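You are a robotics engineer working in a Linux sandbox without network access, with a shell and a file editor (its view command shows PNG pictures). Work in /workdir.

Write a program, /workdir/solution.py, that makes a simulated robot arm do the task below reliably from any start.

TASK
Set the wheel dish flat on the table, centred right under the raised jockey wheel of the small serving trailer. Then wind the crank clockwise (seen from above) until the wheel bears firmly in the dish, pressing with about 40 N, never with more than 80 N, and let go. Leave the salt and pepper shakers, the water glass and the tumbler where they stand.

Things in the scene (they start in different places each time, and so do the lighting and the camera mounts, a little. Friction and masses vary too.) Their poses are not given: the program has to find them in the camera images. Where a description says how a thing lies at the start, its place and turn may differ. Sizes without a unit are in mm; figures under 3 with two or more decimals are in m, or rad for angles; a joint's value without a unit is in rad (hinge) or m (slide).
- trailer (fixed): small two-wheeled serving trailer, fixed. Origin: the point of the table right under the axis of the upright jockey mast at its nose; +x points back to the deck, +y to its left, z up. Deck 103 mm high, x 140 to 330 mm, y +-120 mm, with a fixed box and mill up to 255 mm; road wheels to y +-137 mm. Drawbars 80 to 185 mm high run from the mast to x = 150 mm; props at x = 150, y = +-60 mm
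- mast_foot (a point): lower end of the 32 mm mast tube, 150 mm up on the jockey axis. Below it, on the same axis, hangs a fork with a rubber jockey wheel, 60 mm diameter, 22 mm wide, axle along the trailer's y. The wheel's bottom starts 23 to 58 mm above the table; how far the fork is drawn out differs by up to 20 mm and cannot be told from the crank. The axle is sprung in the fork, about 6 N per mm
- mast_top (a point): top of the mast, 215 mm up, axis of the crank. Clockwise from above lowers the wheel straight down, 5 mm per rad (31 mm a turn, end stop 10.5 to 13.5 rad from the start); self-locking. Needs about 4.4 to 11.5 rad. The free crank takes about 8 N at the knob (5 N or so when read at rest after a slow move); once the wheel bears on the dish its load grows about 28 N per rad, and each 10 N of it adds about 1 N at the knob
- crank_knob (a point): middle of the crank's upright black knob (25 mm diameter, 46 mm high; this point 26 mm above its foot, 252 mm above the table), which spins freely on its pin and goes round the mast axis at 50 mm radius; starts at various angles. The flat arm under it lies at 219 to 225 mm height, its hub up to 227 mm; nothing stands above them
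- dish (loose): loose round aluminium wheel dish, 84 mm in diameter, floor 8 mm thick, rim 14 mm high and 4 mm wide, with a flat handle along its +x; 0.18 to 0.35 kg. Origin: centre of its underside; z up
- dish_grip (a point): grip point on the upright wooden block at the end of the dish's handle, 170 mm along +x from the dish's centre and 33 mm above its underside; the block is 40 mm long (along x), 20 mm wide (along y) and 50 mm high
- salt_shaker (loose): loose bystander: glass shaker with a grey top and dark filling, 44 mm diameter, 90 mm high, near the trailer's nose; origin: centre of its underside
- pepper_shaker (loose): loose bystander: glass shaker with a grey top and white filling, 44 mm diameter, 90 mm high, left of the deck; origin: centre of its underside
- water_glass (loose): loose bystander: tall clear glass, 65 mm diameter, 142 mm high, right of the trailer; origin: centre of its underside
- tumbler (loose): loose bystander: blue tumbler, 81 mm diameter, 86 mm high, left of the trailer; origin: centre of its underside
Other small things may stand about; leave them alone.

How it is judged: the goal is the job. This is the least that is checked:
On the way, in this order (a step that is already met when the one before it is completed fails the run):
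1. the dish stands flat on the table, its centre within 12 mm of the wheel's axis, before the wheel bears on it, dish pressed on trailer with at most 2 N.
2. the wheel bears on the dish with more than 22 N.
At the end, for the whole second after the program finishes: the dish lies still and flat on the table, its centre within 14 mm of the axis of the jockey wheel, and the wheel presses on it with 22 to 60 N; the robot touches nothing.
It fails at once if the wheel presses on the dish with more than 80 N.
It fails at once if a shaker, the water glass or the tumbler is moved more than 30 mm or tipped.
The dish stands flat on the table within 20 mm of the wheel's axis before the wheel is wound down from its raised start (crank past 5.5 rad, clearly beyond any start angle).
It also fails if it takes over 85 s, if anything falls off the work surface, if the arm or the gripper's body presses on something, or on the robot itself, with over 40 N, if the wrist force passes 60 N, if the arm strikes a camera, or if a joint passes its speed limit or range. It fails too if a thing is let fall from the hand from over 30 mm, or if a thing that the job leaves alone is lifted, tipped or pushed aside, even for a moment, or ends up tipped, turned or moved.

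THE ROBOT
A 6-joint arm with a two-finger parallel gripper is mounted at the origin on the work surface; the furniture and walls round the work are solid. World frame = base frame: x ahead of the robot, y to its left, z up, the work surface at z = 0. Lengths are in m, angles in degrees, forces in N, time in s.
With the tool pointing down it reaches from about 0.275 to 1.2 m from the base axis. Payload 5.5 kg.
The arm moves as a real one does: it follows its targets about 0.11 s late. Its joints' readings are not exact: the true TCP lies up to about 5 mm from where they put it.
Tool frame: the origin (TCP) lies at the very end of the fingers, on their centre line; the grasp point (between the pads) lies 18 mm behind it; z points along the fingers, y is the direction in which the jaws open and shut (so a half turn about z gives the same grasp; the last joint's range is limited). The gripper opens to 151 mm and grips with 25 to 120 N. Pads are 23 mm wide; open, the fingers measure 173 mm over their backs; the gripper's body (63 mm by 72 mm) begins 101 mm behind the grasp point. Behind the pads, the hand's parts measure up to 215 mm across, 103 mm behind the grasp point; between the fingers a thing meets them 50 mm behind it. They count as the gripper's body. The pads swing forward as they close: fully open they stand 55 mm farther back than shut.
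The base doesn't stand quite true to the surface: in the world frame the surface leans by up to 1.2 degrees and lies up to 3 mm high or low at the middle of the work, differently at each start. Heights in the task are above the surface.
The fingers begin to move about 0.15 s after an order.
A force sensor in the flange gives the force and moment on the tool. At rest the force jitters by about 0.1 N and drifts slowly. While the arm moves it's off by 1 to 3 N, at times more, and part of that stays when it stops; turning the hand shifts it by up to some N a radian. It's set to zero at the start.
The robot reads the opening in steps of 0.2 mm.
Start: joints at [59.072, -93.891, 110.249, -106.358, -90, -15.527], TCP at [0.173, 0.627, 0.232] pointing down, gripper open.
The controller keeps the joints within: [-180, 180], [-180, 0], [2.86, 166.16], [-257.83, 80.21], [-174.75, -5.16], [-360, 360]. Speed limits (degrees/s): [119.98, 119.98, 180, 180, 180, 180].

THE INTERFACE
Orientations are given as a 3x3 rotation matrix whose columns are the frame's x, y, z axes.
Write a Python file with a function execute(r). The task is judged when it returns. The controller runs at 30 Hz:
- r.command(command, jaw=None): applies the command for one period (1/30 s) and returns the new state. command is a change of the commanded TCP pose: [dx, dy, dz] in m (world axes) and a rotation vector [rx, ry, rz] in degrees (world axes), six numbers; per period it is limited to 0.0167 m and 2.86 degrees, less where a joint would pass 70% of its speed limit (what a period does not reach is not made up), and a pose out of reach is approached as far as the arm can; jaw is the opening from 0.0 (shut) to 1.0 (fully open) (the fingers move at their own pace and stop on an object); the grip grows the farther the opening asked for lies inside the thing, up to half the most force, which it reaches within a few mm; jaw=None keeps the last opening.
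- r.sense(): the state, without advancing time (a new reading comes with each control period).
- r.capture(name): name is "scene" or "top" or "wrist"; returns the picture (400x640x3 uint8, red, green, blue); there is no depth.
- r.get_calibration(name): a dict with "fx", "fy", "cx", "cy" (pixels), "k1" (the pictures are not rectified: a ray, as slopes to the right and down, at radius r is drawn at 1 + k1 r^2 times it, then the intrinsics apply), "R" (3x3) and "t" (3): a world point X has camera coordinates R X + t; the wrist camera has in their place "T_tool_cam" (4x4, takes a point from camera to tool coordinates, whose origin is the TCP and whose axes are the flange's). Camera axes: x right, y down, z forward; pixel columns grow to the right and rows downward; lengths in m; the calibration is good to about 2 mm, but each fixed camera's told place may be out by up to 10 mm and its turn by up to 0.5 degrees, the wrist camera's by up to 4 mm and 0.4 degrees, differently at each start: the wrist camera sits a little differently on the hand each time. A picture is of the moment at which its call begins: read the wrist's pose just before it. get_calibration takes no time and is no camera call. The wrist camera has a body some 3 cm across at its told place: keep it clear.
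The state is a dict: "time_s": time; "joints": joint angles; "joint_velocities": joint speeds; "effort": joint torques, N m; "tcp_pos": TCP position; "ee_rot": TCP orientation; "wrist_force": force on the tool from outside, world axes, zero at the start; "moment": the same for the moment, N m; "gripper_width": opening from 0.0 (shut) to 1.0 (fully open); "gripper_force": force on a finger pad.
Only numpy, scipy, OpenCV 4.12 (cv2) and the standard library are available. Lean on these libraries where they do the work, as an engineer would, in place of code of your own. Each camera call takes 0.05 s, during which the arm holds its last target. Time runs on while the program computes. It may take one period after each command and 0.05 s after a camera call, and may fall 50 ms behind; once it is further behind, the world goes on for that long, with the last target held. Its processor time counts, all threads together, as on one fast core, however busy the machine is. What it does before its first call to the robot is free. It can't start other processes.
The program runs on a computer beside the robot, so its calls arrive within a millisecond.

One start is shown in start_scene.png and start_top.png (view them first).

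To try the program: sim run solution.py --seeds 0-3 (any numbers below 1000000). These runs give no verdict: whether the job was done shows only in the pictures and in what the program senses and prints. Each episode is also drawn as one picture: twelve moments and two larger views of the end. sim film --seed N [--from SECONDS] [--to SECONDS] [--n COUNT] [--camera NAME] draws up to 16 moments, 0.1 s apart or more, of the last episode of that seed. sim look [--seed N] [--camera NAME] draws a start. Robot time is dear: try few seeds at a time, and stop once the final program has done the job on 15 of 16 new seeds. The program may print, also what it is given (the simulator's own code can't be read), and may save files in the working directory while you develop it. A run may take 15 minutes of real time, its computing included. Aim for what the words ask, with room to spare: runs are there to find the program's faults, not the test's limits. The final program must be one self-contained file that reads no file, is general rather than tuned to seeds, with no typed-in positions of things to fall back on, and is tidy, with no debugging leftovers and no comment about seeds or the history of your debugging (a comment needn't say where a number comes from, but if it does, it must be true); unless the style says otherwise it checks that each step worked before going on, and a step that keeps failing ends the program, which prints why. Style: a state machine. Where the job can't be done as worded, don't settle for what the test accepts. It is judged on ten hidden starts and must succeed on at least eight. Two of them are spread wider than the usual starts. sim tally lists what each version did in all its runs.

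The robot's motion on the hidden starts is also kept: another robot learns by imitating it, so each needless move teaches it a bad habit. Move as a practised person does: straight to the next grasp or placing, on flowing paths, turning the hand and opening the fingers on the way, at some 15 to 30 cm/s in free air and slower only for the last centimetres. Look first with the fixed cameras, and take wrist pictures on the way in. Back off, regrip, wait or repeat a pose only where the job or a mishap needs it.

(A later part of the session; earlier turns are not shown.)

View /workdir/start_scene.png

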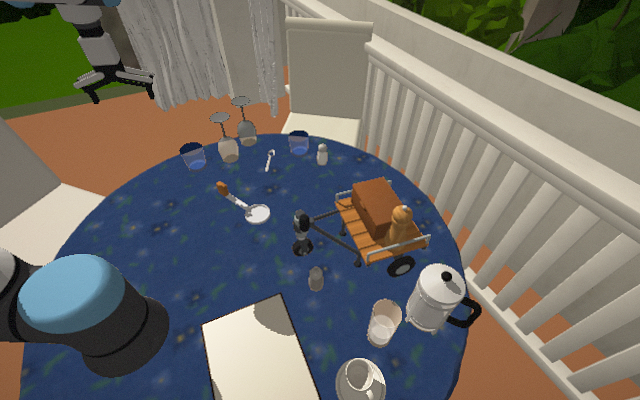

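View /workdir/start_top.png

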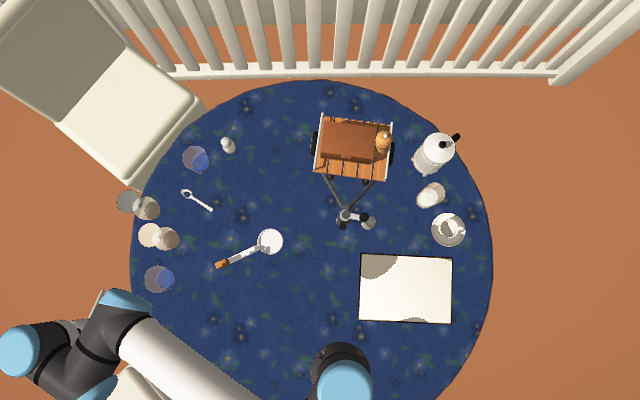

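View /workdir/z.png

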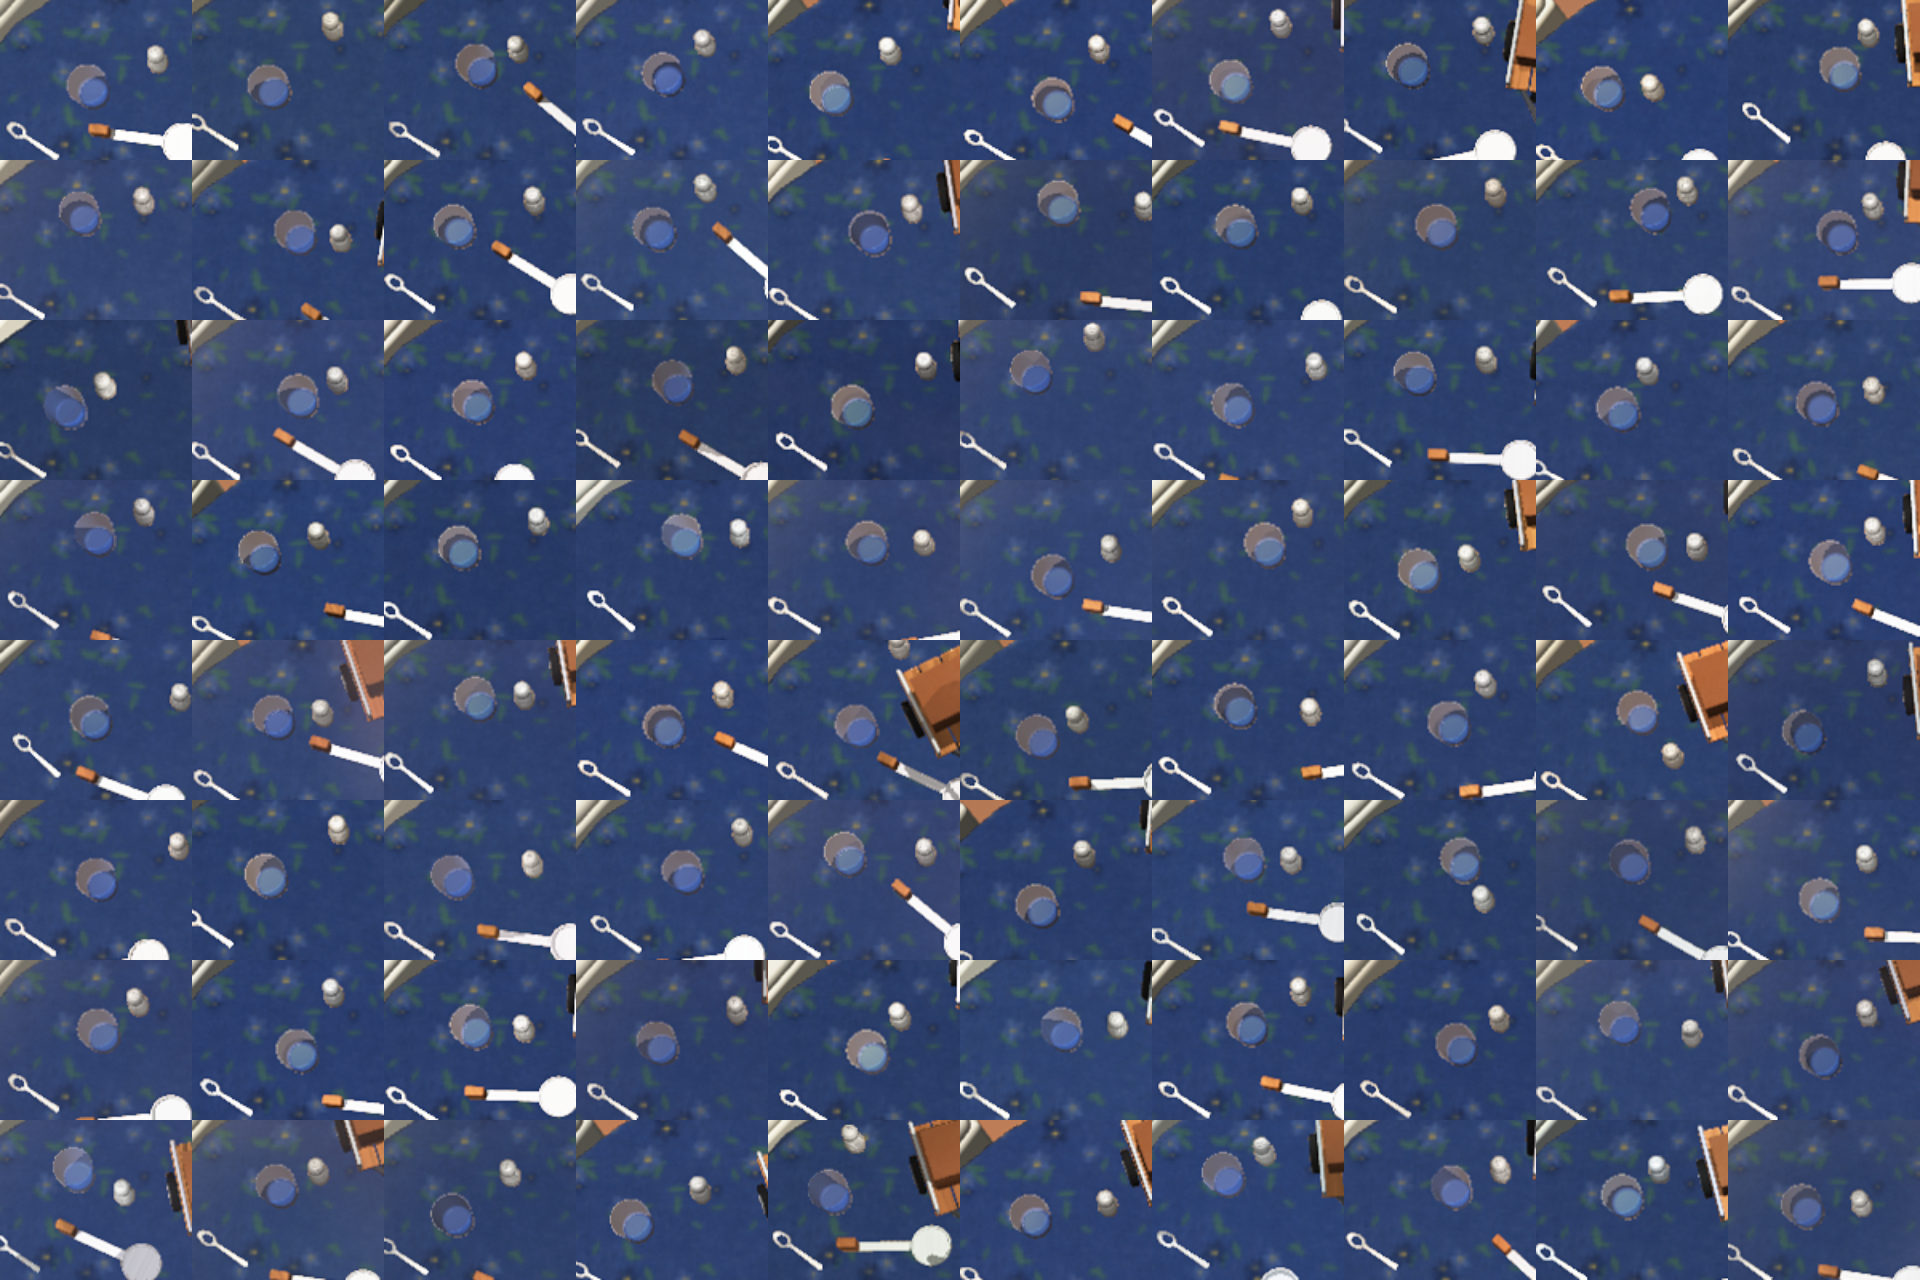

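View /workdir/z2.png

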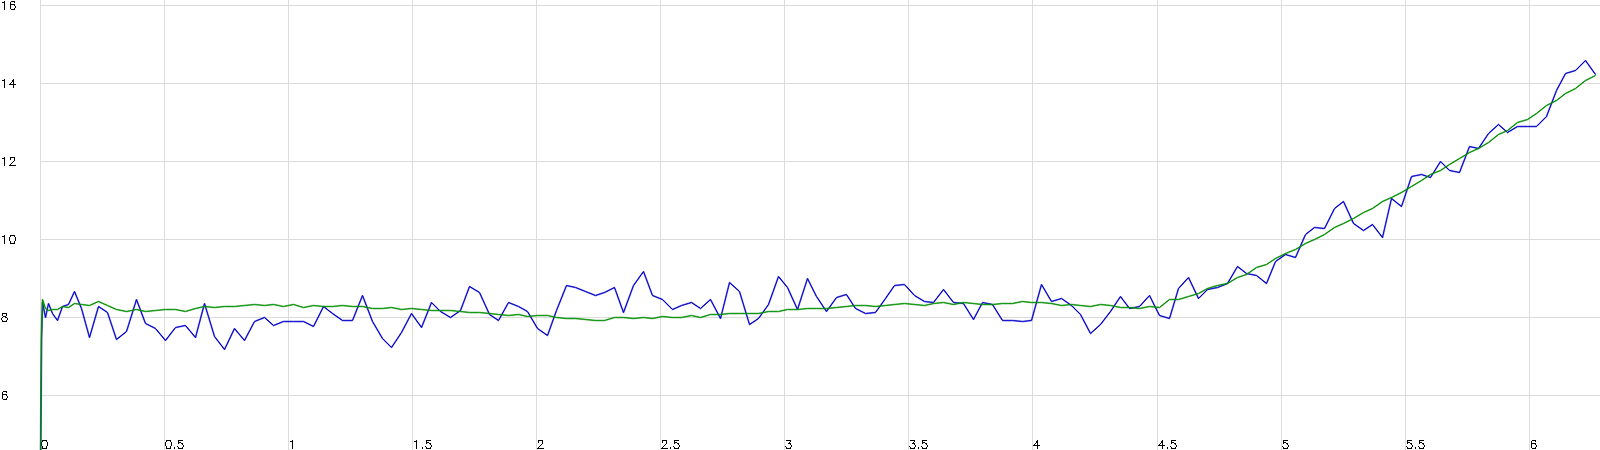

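```bash
cd /workdir; cat > p1.py <<'E'
"""Put the wheel dish under the trailer's jockey wheel and wind the wheel down onto it.

The top camera finds the dish, the trailer and whatever stands about; the wrist camera
refines the two grasps on the way in; the scene camera centres the dish under the wheel.
The wrist sensor finds the table, keeps the hand on the crank's circle and shows where
the wheel meets the dish.  Lengths are in m and angles in rad.
"""
from functools import cached_property

import cv2
import numpy as np
from scipy import ndimage
from scipy.optimize import least_squares
from scipy.spatial.transform import Rotation

cv2.setNumThreads(1)

DT = 1 / 30
UP = np.array([0.0, 0.0, 1.0])

DISH_RADIUS = 0.042
BLOCK_X = 0.170            # dish centre to the middle of its wooden block
CRANK_RADIUS = 0.050
KNOB_TOP = 0.272
TUMBLER_RADIUS = 0.0405
TUMBLER_HEIGHT = 0.086


class Failure(Exception):
    """A step cannot be done; the message says why."""


# ---------------------------------------------------------------- geometry

def unit(angle):
    return np.stack([np.cos(angle), np.sin(angle)], -1)


def bearing(v):
    return np.arctan2(v[..., 1], v[..., 0])


def wrap(angle):
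    return (angle + np.pi) % (2 * np.pi) - np.pi


def smoothstep(u):
    u = np.clip(u, 0.0, 1.0)
    return u * u * (3 - 2 * u)


def placed(points, pose):
    """Points of a body at pose (x, y, z, heading), in the world."""
    c, s = np.cos(pose[3]), np.sin(pose[3])
    return points @ np.array([[c, s, 0], [-s, c, 0], [0, 0, 1]]) + pose[:3]


# Bodies are lists of convex parts, each a cloud of corner points, given here in mm.

def box(xs, ys, zs):
    return np.array([(x, y, z) for x in xs for y in ys for z in zs]) / 1000


def rod(a, b, radius, n=20):
    a, b = np.array(a, float), np.array(b, float)
    across = np.linalg.svd((b - a)[None])[2][1:]
    ring = radius * unit(np.arange(n) * 2 * np.pi / n) @ across
    return np.vstack([a + ring, b + ring]) / 1000


def post(x, y, radius, z0, z1, n=20):
    return rod((x, y, z0), (x, y, z1), radius, n)


DISH = [post(0, 0, 42, 0, 14, 40), box((40, 190), (-10, 10), (3, 8)),
        box((150, 190), (-10, 10), (8, 58))]
FRAME = [post(0, 0, 13, 215, 227), post(0, 0, 16, 150, 215), post(0, 0, 22, 165, 190),
         post(0, 0, 11, 120, 150), box((140, 330), (-120, 120), (93, 103))]
for side in (1, -1):
    FRAME += [rod((20, 5 * side, 178), (150, 85 * side, 86), 6, 10),
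              post(150, 60 * side, 5, 0, 90, 10), post(150, 60 * side, 11, 0, 6, 12)]
WHEEL = [rod((0, -11, 30), (0, 11, 30), 30, 28), box((-9, 9), (-18, 18), (24, 72))]
CRANK = [box((0, 58), (-9, 9), (219, 225)),
         np.vstack([post(50, 0, 12.5, 232, 266), post(50, 0, 8, 226, 272)])]
LOAD = [box((140, 335), (-124, 124), (85, 140)), box((195, 285), (-140, 140), (0, 85)),
        box((190, 330), (-120, 120), (103, 255))]


def dish_parts(p):
    """p: x, y, z, heading of the handle."""
    return [placed(part, p) for part in DISH]


def trailer_parts(p):
    """p: x, y, z, heading, height of the wheel's bottom, world bearing of the crank."""
    wheel, crank = np.r_[p[:2], p[2] + p[4], p[3]], np.r_[p[:3], p[5]]
    return ([placed(part, p) for part in FRAME] + [placed(part, wheel) for part in WHEEL]
            + [placed(part, crank) for part in CRANK])


# ---------------------------------------------------------------- pictures

class View:
    """A picture with its camera, and maps (0 to 1) of what each pixel looks like."""

    def __init__(self, image, calibration, state=None):
        self.image, self.calibration = image, calibration
        if "T_tool_cam" in calibration:
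            mount = np.asarray(calibration["T_tool_cam"])
            self.R = (state["ee_rot"] @ mount[:3, :3]).T
            self.t = -self.R @ (state["tcp_pos"] + state["ee_rot"] @ mount[:3, 3])
        else:
            self.R, self.t = np.asarray(calibration["R"]), np.asarray(calibration["t"])

    def project(self, points):
        c = self.calibration
        p = points @ self.R.T + self.t
        ray = p[..., :2] / np.maximum(p[..., 2:], 0.02)
        r2 = np.minimum(ray[..., :1] ** 2 + ray[..., 1:] ** 2, 2.0)
        return ray * (1 + c["k1"] * r2) * (c["fx"], c["fy"]) + (c["cx"], c["cy"])

    def cover(self, parts, grow=0):
        """Mask of the pixels that convex parts cover."""
        mask = np.zeros(self.image.shape[:2], np.uint8)
        for part in parts:
            hull = cv2.convexHull(np.int32(np.round(self.project(part) * 16)))
            cv2.fillConvexPoly(mask, hull, 1, shift=4)
        return cv2.dilate(mask, disc(grow))

    @cached_property
    def rgb(self):
        return cv2.split(cv2.GaussianBlur(np.float32(self.image), (3, 3), 0.6))

    @cached_property
    def value(self):
        return np.maximum(np.maximum(self.rgb[0], self.rgb[1]), self.rgb[2])

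    @cached_property
    def blue(self):
        return (self.rgb[2] - self.rgb[0]) / (self.value + 20)

    @cached_property
    def solid(self):
        """Anything much less blue than the cloth around it."""
        small = cv2.resize(self.blue, None, fx=1 / 8, fy=1 / 8, interpolation=cv2.INTER_AREA)
        level = cv2.blur(cv2.morphologyEx(small, cv2.MORPH_CLOSE, disc(6)), (3, 3))
        level = cv2.resize(np.maximum(level, 0.28), self.blue.shape[::-1])
        return np.clip(2.1 - 3.2 * self.blue / level, 0, 1)

    @cached_property
    def cloth(self):
        return 1 - self.solid

    @cached_property
    def wood(self):
        return np.clip(-5 * self.blue - 0.7, 0, 1)

    @cached_property
    def shade(self):
        """Brightness as a multiple of the cloth's."""
        return self.value / np.median(self.value[::4, ::4][self.solid[::4, ::4] < 0.1])

    @cached_property
    def metal(self):
        return self.solid * (1 - self.wood) * np.clip(2.5 * self.shade - 1.5, 0, 1)

    @cached_property
    def black(self):
        return np.clip(2.5 - 4 * self.shade, 0, 1) * self.solid

    @cached_property
    def glass(self):
        """Blue glass on the cloth: redder than the cloth, and not an opaque thing."""
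        red, green, _ = self.rgb
        tint = (red + 5) / (green + 5)
        tint -= cv2.medianBlur(np.uint8(np.clip(tint * 200, 0, 255)), 61) / np.float32(200)
        return np.clip(8 * tint, 0, 1) * np.clip(self.blue * 20, 0, 1)

    @cached_property
    def pale_blue(self):
        return np.clip(4 * (self.shade - 1), 0, 1) * np.clip(self.blue * 10 - 0.8, 0, 1)


def disc(radius):
    return cv2.getStructuringElement(cv2.MORPH_ELLIPSE, (2 * radius + 1,) * 2)


def sample(image, pixels, outside=0.0):
    """Values of a map at a 2D array of pixel positions."""
    return cv2.remap(image, np.float32(pixels), None, cv2.INTER_LINEAR, borderValue=outside)


class Grid:
    """Square cells over the part of the table that the arm reaches."""

    def __init__(self, step):
        self.step, self.corner = step, np.array([0.1, -0.6])
        self.xy = self.corner + step * np.moveaxis(
            np.indices((int(1.0 / step), int(1.35 / step))), 0, -1)

    def layer(self, view, image, z):
        """A map seen from straight above, for things at height z."""
        return sample(image, view.project(np.insert(self.xy, 2, z, axis=-1)))

    def read(self, field, xy):
        cells = np.moveaxis((xy - self.corner) / self.step, -1, 0)
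        return ndimage.map_coordinates(field, cells, order=1, mode="nearest")


def search(view, probes, headings, step):
    """Pose (x, y, 0, heading) at which probes match best, and that match (0 to 1).

    Probes come in groups (map, height, [(x, y), ...]), in mm; all groups count alike.
    """
    grid = Grid(step)
    rows, cols = grid.xy.shape[:2]
    pad = int(0.3 / step)
    layers = [np.pad(cv2.GaussianBlur(grid.layer(view, getattr(view, name), z / 1000), (3, 3), 0.5),
                     pad) / len(points) for name, z, points in probes]
    best = (-1.0, None)
    for heading in headings:
        turn = np.array([unit(heading), unit(heading + np.pi / 2)]) / 1000 / step
        total = np.zeros((rows, cols), np.float32)
        for layer, (_, _, points) in zip(layers, probes):
            for i, j in np.rint(np.array(points) @ turn).astype(int) + pad:
                total += layer[i:i + rows, j:j + cols]
        _, score, _, (j, i) = cv2.minMaxLoc(total)
        if score > best[0]:
            best = (score, np.r_[grid.xy[i, j], 0.0, heading])
    return best[1], best[0] / len(probes)


def arc(radius, degrees):
    return list(radius * unit(np.radians(degrees)))


def mirrored(*points):
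    return [(x, side * y) for x, y in points for side in (1, -1)]


DISH_PROBES = [("metal", 10, arc(30, range(0, 360, 60))),
               ("metal", 10, [(65, 0), (95, 0), (125, 0)]),
               ("wood", 50, [(162, 0), (178, 0)]),
               ("cloth", 10, arc(56, range(60, 301, 48))),
               ("cloth", 10, mirrored((80, 26), (125, 26), (175, 34)))]
TRAILER_PROBES = [("wood", 103, mirrored((156, 12), (156, 55), (156, 98), (240, 40))),
                  ("cloth", 103, mirrored((122, 105), (165, 145)) + [(115, 0)]),
                  ("solid", 135, mirrored((60, 29), (85, 45), (110, 60))),
                  ("cloth", 135, mirrored((60, 58), (85, 72)) + [(85, 0)]),
                  ("solid", 190, arc(9, range(0, 360, 90)))]
TUMBLER_PROBES = [("glass", 86, arc(34, range(0, 360, 30))),
                  ("pale_blue", 8, arc(17, range(0, 360, 45)))]


def outline(view, parts, spacing):
    """Points along the body's outline: corner pairs, shares between them, pixels, normals."""
    pixels = view.project(np.vstack(parts))
    first = np.cumsum([0] + [len(part) for part in parts])
    found = []
    for k in range(len(parts)):
        own = pixels[first[k]:first[k + 1]]
        a = cv2.convexHull(np.float32(own), returnPoints=False)[:, 0]
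        b = np.roll(a, -1)
        length = np.linalg.norm(own[b] - own[a], axis=1)
        ends = np.cumsum(length)
        along = np.arange(spacing / 2, ends[-1], max(spacing, ends[-1] / 150))
        edge = np.searchsorted(ends, along)
        found.append(np.c_[a[edge] + first[k], b[edge] + first[k],
                           1 - (ends[edge] - along) / length[edge], np.full(len(edge), k)])
    found = np.vstack(found)
    a, b, share, part = found[:, 0].astype(int), found[:, 1].astype(int), found[:, 2:3], found[:, 3]
    side = pixels[b] - pixels[a]
    normal = np.c_[side[:, 1], -side[:, 0]] / np.linalg.norm(side, axis=1, keepdims=True)
    at = pixels[a] + share * side
    keep = sample(view.cover(parts), (at + 2.5 * normal)[None], 1)[0] == 0
    return a[keep], b[keep], share[keep], at[keep], normal[keep], part[keep]


def fit(view, image, body, guess, spread, reach, spacing=3):
    """Fit a body's outline to the edges of a map.

    `body` turns parameters into parts, `spread` says how far each may be from `guess`, and
    the outline is looked for within `reach` pixels.  Returns the parameters and the share
    of the outline that lies on an edge.
    """
    guess, spread = np.array(guess, float), np.array(spread, float)
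    free = np.flatnonzero(spread)
    p, shift, good = guess.copy(), None, 0.0
    for depth in (4.0, 2.5):
        a, b, share, at, normal, _ = outline(view, body(p), spacing)
        if len(at) < 15:
            return guess, 0.0
        if shift is None:
            steps = np.linspace(-reach, reach, 2 * min(reach, 10) + 1)
            shifts = np.stack(np.meshgrid(steps, steps), -1).reshape(-1, 1, 2)
            contrast = (sample(image, at + shifts - 2 * normal)
                        - sample(image, at + shifts + 2 * normal)).mean(1)
            shift = shifts[np.argmax(contrast - 0.05 * (shifts[:, 0] ** 2).sum(1) / reach ** 2)]
            at = at + shift
        offsets = np.arange(-depth - 1, depth + 1.01, 0.5)
        profile = sample(image, at[:, None] + offsets[:, None] * normal[:, None], np.nan)
        drop = np.nan_to_num(profile[:, :-4] - profile[:, 4:])
        weight = np.maximum(drop - 0.6 * drop.max(1, keepdims=True), 0) + 1e-9
        edge = at + normal * (weight @ offsets[2:-2] / weight.sum(1))[:, None]
        seen = drop.max(1) > 0.5
        if seen.sum() < 15:
            return guess, 0.0

        def distance(q):
            corners = np.vstack(body(q))
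            points = corners[a] + share * (corners[b] - corners[a])
            return ((view.project(points) - edge) * normal).sum(1)[seen]

        # Linear about p; the last unknown is how far all edges seem to lie outside the body.
        here = distance(p)
        slope = np.stack([(distance(p + 0.01 * spread * (np.arange(len(p)) == k)) - here) / 0.01
                          for k in free] + [np.full(len(here), 0.5)], 1)
        system = np.vstack([slope, np.eye(len(free) + 1)])
        offset = np.r_[here, (p - guess)[free] / spread[free], 0.0]
        result = least_squares(lambda x: system @ x + offset, np.linalg.lstsq(system, -offset)[0],
                               lambda x: system.copy(), loss="cauchy", f_scale=0.7, max_nfev=12)
        p[free] += result.x[:-1] * spread[free]
        good = np.sum(np.abs(result.fun[:len(here)]) < 1.0) / len(at)
    return p, good


def find_crank(views, trailers):
    """World bearing of the crank: a black knob with a bright arm leading to it."""
    angles = np.radians(np.arange(0, 360, 3))
    knob = np.vstack([post(50, 0, 7, 240, 262, 6)])
    arm = box((21, 27, 33), (-4, 4), (225,))
    score = 0
    for view, trailer in zip(views, trailers):
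        for image, points, weight in ((view.black, knob, 1.0), (view.metal, arm, 0.5)):
            pixels = view.project(np.array([placed(points, np.r_[trailer[:3], a]) for a in angles]))
            score = score + weight * sample(image, pixels).mean(1)
    score = ndimage.gaussian_filter1d(score, 2, mode="wrap")
    return angles[np.argmax(score)]
E
cat > t1.py <<'E'
from p1 import *
import pickle,time,sys
d0=pickle.load(open('d/s0.pkl','rb'))
def draw(v,parts,im,k,col=(255,255,0)):
    for p in parts:
        h=cv2.convexHull(np.int32((v.project(p)+.5)*k)); cv2.polylines(im,[h],1,col,1)
def load(s):
    if s<12: d=pickle.load(open(f'd/s{s}.pkl','rb')); return View(d['top'],d['c_top'])
    return View(cv2.imread(f'd/top_{s}.png')[:,:,::-1].copy(),d0['c_top'])
if __name__=='__main__':
  o=[]
  for s in range(80):
    v=load(s); t=time.process_time()
    D,sd=search(v,DISH_PROBES,np.radians(range(0,360,4)),.007)
    T,st=search(v,TRAILER_PROBES,np.radians(range(0,360,4)),.007)
    U,su=search(v,TUMBLER_PROBES,[0.],.004)
    t1=time.process_time()
    D2,gd=fit(v,v.solid,dish_parts,D,[.01,.01,0,.05],3,2)
    T=np.r_[T,.04,0];T[5]=find_crank([v],[T])
    T2,gt=fit(v,v.solid,trailer_parts,T,[.01,.01,0,.05,0,.2],3,2)
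    print(s,D2.round(3),T2.round(3),U[:2].round(3),np.round([sd,st,su,gd,gt,t1-t,time.process_time()-t1],2))
    im=cv2.resize(v.image,None,fx=2,fy=2); draw(v,dish_parts(D2)+trailer_parts(T2)+[placed(post(0,0,40.5,85,86),U)],im,2,(255,0,0)); o.append(im[160:600,300:780])
  cv2.imwrite('z.png',np.vstack([np.hstack(o[i*4:i*4+4]) for i in range(3)])[:,:,::-1])
E
python3 t1.py
```

View /workdir/z.png

```text
0 [0.567 0.162 0.    1.437] [ 0.586 -0.019  0.    -0.052  0.04   3.677] [0.684 0.36 ] [0.98 0.97 0.86 0.99 0.7  0.11 0.02]
1 [0.447 0.093 0.    1.674] [ 0.582 -0.072  0.     0.129  0.04   3.84 ] [0.288 0.576] [0.98 0.95 0.85 0.93 0.65 0.09 0.02]
2 [0.548 0.093 0.    0.844] [ 5.040e-01 -4.000e-03  0.000e+00 -8.200e-02  4.000e-02  4.345e+00] [0.724 0.332] [1.   0.97 0.82 0.94 0.71 0.09 0.02]
3 [0.372 0.203 0.    1.46 ] [ 0.469 -0.07   0.     0.188  0.04   3.281] [0.296 0.572] [0.99 0.95 0.84 1.   0.69 0.09 0.02]
4 [0.469 0.096 0.    1.254] [0.632 0.034 0.    6.186 0.04  2.549] [0.676 0.372] [0.99 0.97 0.79 0.93 0.52 0.12 0.02]
5 [0.507 0.042 0.    1.003] [ 0.539 -0.067  0.     6.144  0.04   2.768] [0.648 0.336] [1.   0.96 0.85 0.92 0.66 0.09 0.01]
6 [0.531 0.189 0.    1.393] [0.573 0.008 0.    0.018 0.04  3.292] [0.308 0.572] [0.99 0.98 0.78 0.96 0.72 0.09 0.02]
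7 [0.527 0.187 0.    1.782] [0.48  0.065 0.    6.126 0.04  2.788] [0.308 0.58 ] [0.99 0.98 0.8  0.95 0.76 0.09 0.02]
8 [0.517 0.183 0.    1.511] [ 0.602 -0.041  0.    -0.076  0.04   4.939] [0.708 0.36 ] [0.97 0.96 0.82 0.96 0.62 0.09 0.01]
9 [0.511 0.215 0.    1.914] [0.535 0.038 0.    0.161 0.04  5.43 ] [0.308 0.584] [0.99 0.96 0.78 0.92 0.74 0.09 0.02]
10 [0.458 0.177 0.    1.79 ] [ 0.616 -0.076  0.     6.055  0.04   3.908] [0.736 0.34 ] [0.98 0.97 0.92 0.91 0.56 0.09 0.02]
11 [0.438 0.136 0.    0.978] [0.463 0.045 0.    6.153 0.04  2.263] [0.7   0.308] [0.98 0.98 0.84 0.92 0.74 0.09 0.01]
12 [0.587 0.153 0.    1.012] [0.612 0.008 0.    5.975 0.04  2.314] [0.728 0.388] [0.99 0.95 0.84 0.9  0.51 0.09 0.02]
13 [0.6   0.107 0.    0.856] [ 0.621 -0.055  0.     6.067  0.04   2.828] [0.716 0.38 ] [1.   0.98 0.88 0.95 0.54 0.09 0.02]
14 [0.434 0.29  0.    2.14 ] [0.57  0.011 0.    0.151 0.04  3.056] [0.3   0.592] [0.99 0.96 0.97 0.95 0.69 0.09 0.02]
15 [0.556 0.095 0.    1.469] [ 0.576 -0.014  0.     5.906  0.04   2.819] [0.336 0.592] [0.99 0.98 0.81 0.97 0.7  0.1  0.02]
16 [0.531 0.189 0.    1.96 ] [ 5.110e-01 -1.400e-02  0.000e+00  4.000e-03  4.000e-02  5.199e+00] [0.724 0.368] [0.98 0.96 0.79 0.96 0.67 0.09 0.02]
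17 [0.478 0.098 0.    1.468] [ 0.644 -0.075  0.    -0.085  0.04   2.909] [0.712 0.352] [0.99 0.95 0.8  0.95 0.5  0.09 0.02]
18 [0.587 0.195 0.    1.626] [0.562 0.054 0.    6.063 0.04  3.723] [0.356 0.592] [0.98 0.98 0.83 0.92 0.65 0.09 0.02]
19 [0.61  0.16  0.    1.588] [ 0.57   0.06   0.    -0.03   0.04   4.436] [0.712 0.308] [1.   0.97 0.86 0.96 0.65 0.09 0.02]
20 [0.467 0.269 0.    1.884] [6.230e-01 3.000e-03 0.000e+00 1.300e-01 4.000e-02 3.353e+00] [0.672 0.404] [0.99 0.96 0.91 0.93 0.66 0.09 0.02]
21 [0.532 0.202 0.    1.038] [6.000e-01 2.000e-03 0.000e+00 5.991e+00 4.000e-02 2.083e+00] [0.312 0.596] [0.99 0.96 0.88 0.93 0.51 0.09 0.02]
22 [0.524 0.268 0.    1.93 ] [ 0.586 -0.018  0.     6.232  0.04   2.91 ] [0.684 0.36 ] [0.99 0.92 0.81 0.95 0.55 0.09 0.02]
23 [0.527 0.158 0.    1.04 ] [0.616 0.046 0.    6.085 0.04  3.015] [0.732 0.34 ] [0.99 0.97 0.87 0.9  0.59 0.09 0.02]
24 [0.445 0.161 0.    1.32 ] [ 5.370e-01 -1.000e-03  0.000e+00  7.700e-02  4.000e-02  3.101e+00] [0.684 0.36 ] [0.98 0.96 0.73 0.98 0.62 0.09 0.01]
25 [0.441 0.235 0.    2.022] [0.636 0.018 0.    6.173 0.04  4.848] [0.332 0.604] [0.99 0.94 0.88 0.89 0.53 0.09 0.02]
26 [0.479 0.211 0.    1.285] [ 0.586 -0.06   0.    -0.075  0.04   2.805] [0.68  0.376] [0.99 0.96 0.92 0.91 0.58 0.09 0.02]
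27 [0.574 0.174 0.    1.532] [0.516 0.043 0.    6.165 0.04  4.358] [0.34  0.596] [0.98 0.97 0.91 0.92 0.69 0.09 0.02]
28 [0.475 0.183 0.    2.099] [5.670e-01 2.000e-03 0.000e+00 6.148e+00 4.000e-02 3.618e+00] [0.28  0.588] [0.99 0.98 0.84 0.94 0.76 0.09 0.02]
29 [0.485 0.088 0.    1.213] [ 0.526 -0.036  0.    -0.075  0.04   5.214] [0.304 0.588] [0.99 0.95 0.89 0.93 0.67 0.1  0.02]
30 [0.484 0.164 0.    1.278] [ 0.545 -0.069  0.     6.141  0.04   4.071] [0.336 0.576] [0.98 0.93 0.92 0.92 0.7  0.09 0.02]
31 [0.559 0.076 0.    1.384] [ 0.642 -0.066  0.     0.036  0.04   2.877] [0.28  0.576] [0.99 0.97 0.79 0.94 0.56 0.09 0.02]
32 [0.446 0.171 0.    1.609] [ 0.562 -0.067  0.     6.162  0.04   2.715] [0.3   0.596] [0.99 0.93 0.86 0.94 0.66 0.09 0.02]
33 [0.49  0.245 0.    1.861] [ 0.569 -0.012  0.     6.141  0.04   4.643] [0.344 0.6  ] [1.   0.98 0.94 0.96 0.67 0.09 0.02]
34 [0.553 0.078 0.    1.759] [ 0.543 -0.021  0.     0.046  0.04   3.705] [0.728 0.336] [0.99 0.97 0.76 0.93 0.64 0.09 0.02]
35 [0.573 0.094 0.    1.421] [ 0.55  -0.118  0.     0.124  0.04   3.   ] [0.664 0.344] [1.   0.95 0.81 0.98 0.73 0.09 0.02]
36 [0.483 0.092 0.    1.404] [5.600e-01 6.000e-03 0.000e+00 6.180e+00 4.000e-02 4.592e+00] [0.32  0.592] [0.99 0.98 0.76 0.95 0.65 0.09 0.02]
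37 [0.39  0.256 0.    1.267] [0.573 0.035 0.    0.124 0.04  4.879] [0.676 0.376] [0.99 0.96 0.82 0.92 0.71 0.09 0.02]
38 [0.577 0.112 0.    1.249] [ 0.584  0.015  0.    -0.014  0.04   4.052] [0.728 0.304] [1.   0.97 0.76 0.97 0.67 0.09 0.02]
39 [0.534 0.1   0.    1.196] [0.551 0.025 0.    0.058 0.04  2.546] [0.684 0.332] [0.97 0.97 0.88 0.9  0.73 0.09 0.02]
40 [0.521 0.197 0.    1.209] [ 5.110e-01 -1.000e-03  0.000e+00  5.893e+00  4.000e-02  3.172e+00] [0.7   0.356] [0.96 0.98 0.8  0.95 0.71 0.09 0.02]
41 [0.599 0.111 0.    1.288] [0.581 0.013 0.    0.326 0.04  4.702] [0.704 0.364] [0.99 0.95 0.77 0.97 0.65 0.09 0.02]
42 [0.426 0.268 0.    1.997] [0.587 0.017 0.    0.165 0.04  5.192] [0.736 0.356] [1.   0.95 0.77 0.97 0.61 0.09 0.02]
43 [0.584 0.075 0.    1.152] [ 0.571 -0.054  0.     0.05   0.04   4.082] [0.304 0.576] [0.99 0.96 0.93 0.95 0.74 0.09 0.02]
44 [0.537 0.136 0.    1.127] [0.529 0.014 0.    0.454 0.04  3.687] [0.312 0.572] [1.   0.96 0.99 0.93 0.75 0.09 0.02]
45 [0.572 0.119 0.    1.622] [ 0.526 -0.122  0.     0.177  0.04   2.421] [0.66 0.38] [1.   0.96 0.81 0.98 0.71 0.09 0.02]
46 [0.612 0.038 0.    1.729] [ 0.643 -0.093  0.     0.052  0.04   3.825] [0.324 0.572] [0.99 0.97 0.93 0.98 0.62 0.09 0.02]
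47 [0.572 0.105 0.    1.725] [0.519 0.013 0.    6.016 0.04  3.418] [0.688 0.324] [0.99 0.97 0.82 0.96 0.68 0.09 0.02]
48 [0.43  0.13  0.    1.481] [0.539 0.02  0.    0.345 0.04  3.379] [0.288 0.576] [0.99 0.98 0.81 0.93 0.7  0.09 0.02]
49 [0.42  0.163 0.    1.731] [0.512 0.013 0.    0.096 0.04  3.961] [0.332 0.588] [0.99 0.97 0.87 0.97 0.71 0.09 0.02]
50 [0.534 0.232 0.    1.763] [ 0.498 -0.072  0.     0.137  0.04   4.247] [0.696 0.34 ] [0.99 0.95 0.83 0.98 0.75 0.09 0.02]
51 [0.48  0.185 0.    1.679] [ 0.639 -0.038  0.     6.086  0.04   3.891] [0.708 0.38 ] [1.   0.97 0.83 0.96 0.52 0.1  0.02]
52 [0.566 0.155 0.    1.441] [0.573 0.008 0.    6.063 0.04  4.437] [0.7   0.392] [1.   0.97 0.98 0.95 0.71 0.09 0.02]
53 [0.541 0.191 0.    1.709] [ 0.559 -0.091  0.    -0.083  0.04   2.161] [0.336 0.568] [0.98 0.96 0.86 0.96 0.7  0.09 0.02]
54 [0.569 0.134 0.    0.873] [ 0.47  -0.042  0.     0.005  0.04   2.548] [0.308 0.592] [1.   0.97 0.74 0.9  0.63 0.09 0.02]
55 [0.456 0.256 0.    2.067] [0.587 0.046 0.    6.211 0.04  5.085] [0.632 0.38 ] [0.99 0.95 0.8  0.98 0.65 0.09 0.02]
56 [0.612 0.154 0.    1.436] [ 0.614 -0.072  0.     0.12   0.04   3.681] [0.3   0.584] [0.99 0.96 0.98 0.94 0.65 0.09 0.02]
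57 [0.437 0.229 0.    2.143] [ 0.509 -0.01   0.     6.015  0.04   4.297] [0.336 0.6  ] [0.99 0.98 0.89 0.96 0.65 0.09 0.02]
58 [0.519 0.156 0.    1.051] [ 5.400e-01 -6.000e-03  0.000e+00  6.184e+00  4.000e-02  3.610e+00] [0.724 0.344] [0.97 0.95 0.94 0.89 0.64 0.09 0.02]
59 [0.577 0.066 0.    1.539] [ 0.524 -0.011  0.     6.049  0.04   4.833] [0.652 0.348] [1.   0.96 0.82 0.93 0.62 0.1  0.02]
60 [0.541 0.186 0.    1.684] [ 0.525 -0.043  0.     0.151  0.04   4.247] [0.716 0.336] [1.   0.97 0.8  0.98 0.66 0.1  0.02]
61 [0.547 0.076 0.    1.449] [ 0.534 -0.07   0.     0.034  0.04   4.73 ] [0.676 0.316] [1.   0.96 0.82 0.95 0.76 0.1  0.02]
62 [0.581 0.178 0.    1.548] [0.539 0.035 0.    6.229 0.04  2.727] [0.716 0.364] [0.99 0.98 0.84 0.97 0.74 0.09 0.02]
63 [0.487 0.146 0.    1.596] [6.150e-01 3.300e-02 0.000e+00 4.000e-03 4.000e-02 4.138e+00] [0.304 0.564] [0.99 0.97 0.9  0.89 0.6  0.09 0.02]
64 [0.431 0.222 0.    1.72 ] [ 0.599  0.033  0.    -0.027  0.04   4.901] [0.66  0.336] [0.99 0.98 0.78 0.89 0.63 0.1  0.02]
65 [0.459 0.274 0.    1.494] [0.56  0.049 0.    6.176 0.04  4.766] [0.312 0.592] [1.   0.97 0.96 0.94 0.71 0.1  0.02]
66 [0.57  0.126 0.    1.368] [ 0.536  0.028  0.    -0.022  0.04   3.929] [0.732 0.34 ] [0.99 0.97 0.79 0.94 0.7  0.09 0.02]
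67 [0.429 0.059 0.    1.377] [ 5.500e-01 -6.000e-03  0.000e+00  6.140e+00  4.000e-02  4.906e+00] [0.688 0.3  ] [0.99 0.96 0.79 0.96 0.71 0.1  0.02]
68 [0.421 0.116 0.    1.267] [6.11e-01 3.00e-03 0.00e+00 1.40e-01 4.00e-02 3.67e+00] [0.732 0.364] [0.99 0.96 0.86 0.91 0.55 0.09 0.02]
69 [0.484 0.218 0.    1.817] [0.613 0.01  0.    0.31  0.04  5.596] [0.308 0.592] [0.99 0.93 0.89 0.94 0.68 0.09 0.02]
70 [0.567 0.248 0.    1.141] [0.491 0.    0.    0.205 0.04  3.217] [0.756 0.38 ] [1.   0.97 0.91 0.93 0.69 0.1  0.02]
71 [0.511 0.185 0.    1.422] [0.638 0.036 0.    0.294 0.04  3.798] [0.724 0.368] [1.   0.97 0.77 0.92 0.64 0.09 0.02]
72 [0.463 0.171 0.    1.166] [ 0.621 -0.068  0.     6.038  0.04   4.219] [0.66  0.388] [0.98 0.96 0.94 0.93 0.55 0.1  0.02]
73 [0.446 0.141 0.    1.336] [ 0.499 -0.064  0.     0.357  0.04   3.159] [0.652 0.424] [0.99 0.95 0.79 0.94 0.7  0.1  0.02]
74 [0.606 0.203 0.    1.592] [0.549 0.029 0.    0.304 0.04  2.681] [0.336 0.596] [0.99 0.97 0.99 0.97 0.69 0.09 0.02]
75 [0.487 0.096 0.    2.034] [ 0.571 -0.013  0.     0.329  0.04   3.047] [0.66  0.396] [1.   0.95 0.8  0.89 0.59 0.09 0.02]
76 [0.515 0.274 0.    2.098] [0.556 0.05  0.    0.094 0.04  4.608] [0.332 0.576] [0.99 0.95 1.   0.92 0.62 0.09 0.02]
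77 [0.489 0.087 0.    0.829] [ 0.576  0.034  0.    -0.04   0.04   4.158] [0.336 0.584] [0.99 0.97 1.   0.92 0.72 0.09 0.02]
78 [0.491 0.143 0.    1.608] [5.290e-01 3.000e-03 0.000e+00 2.470e-01 4.000e-02 3.796e+00] [0.304 0.6  ] [0.99 0.95 0.9  0.94 0.7  0.09 0.02]
79 [0.519 0.158 0.    1.411] [ 0.603 -0.065  0.     5.968  0.04   4.785] [0.68  0.376] [0.99 0.93 0.92 0.96 0.52 0.09 0.02]
```

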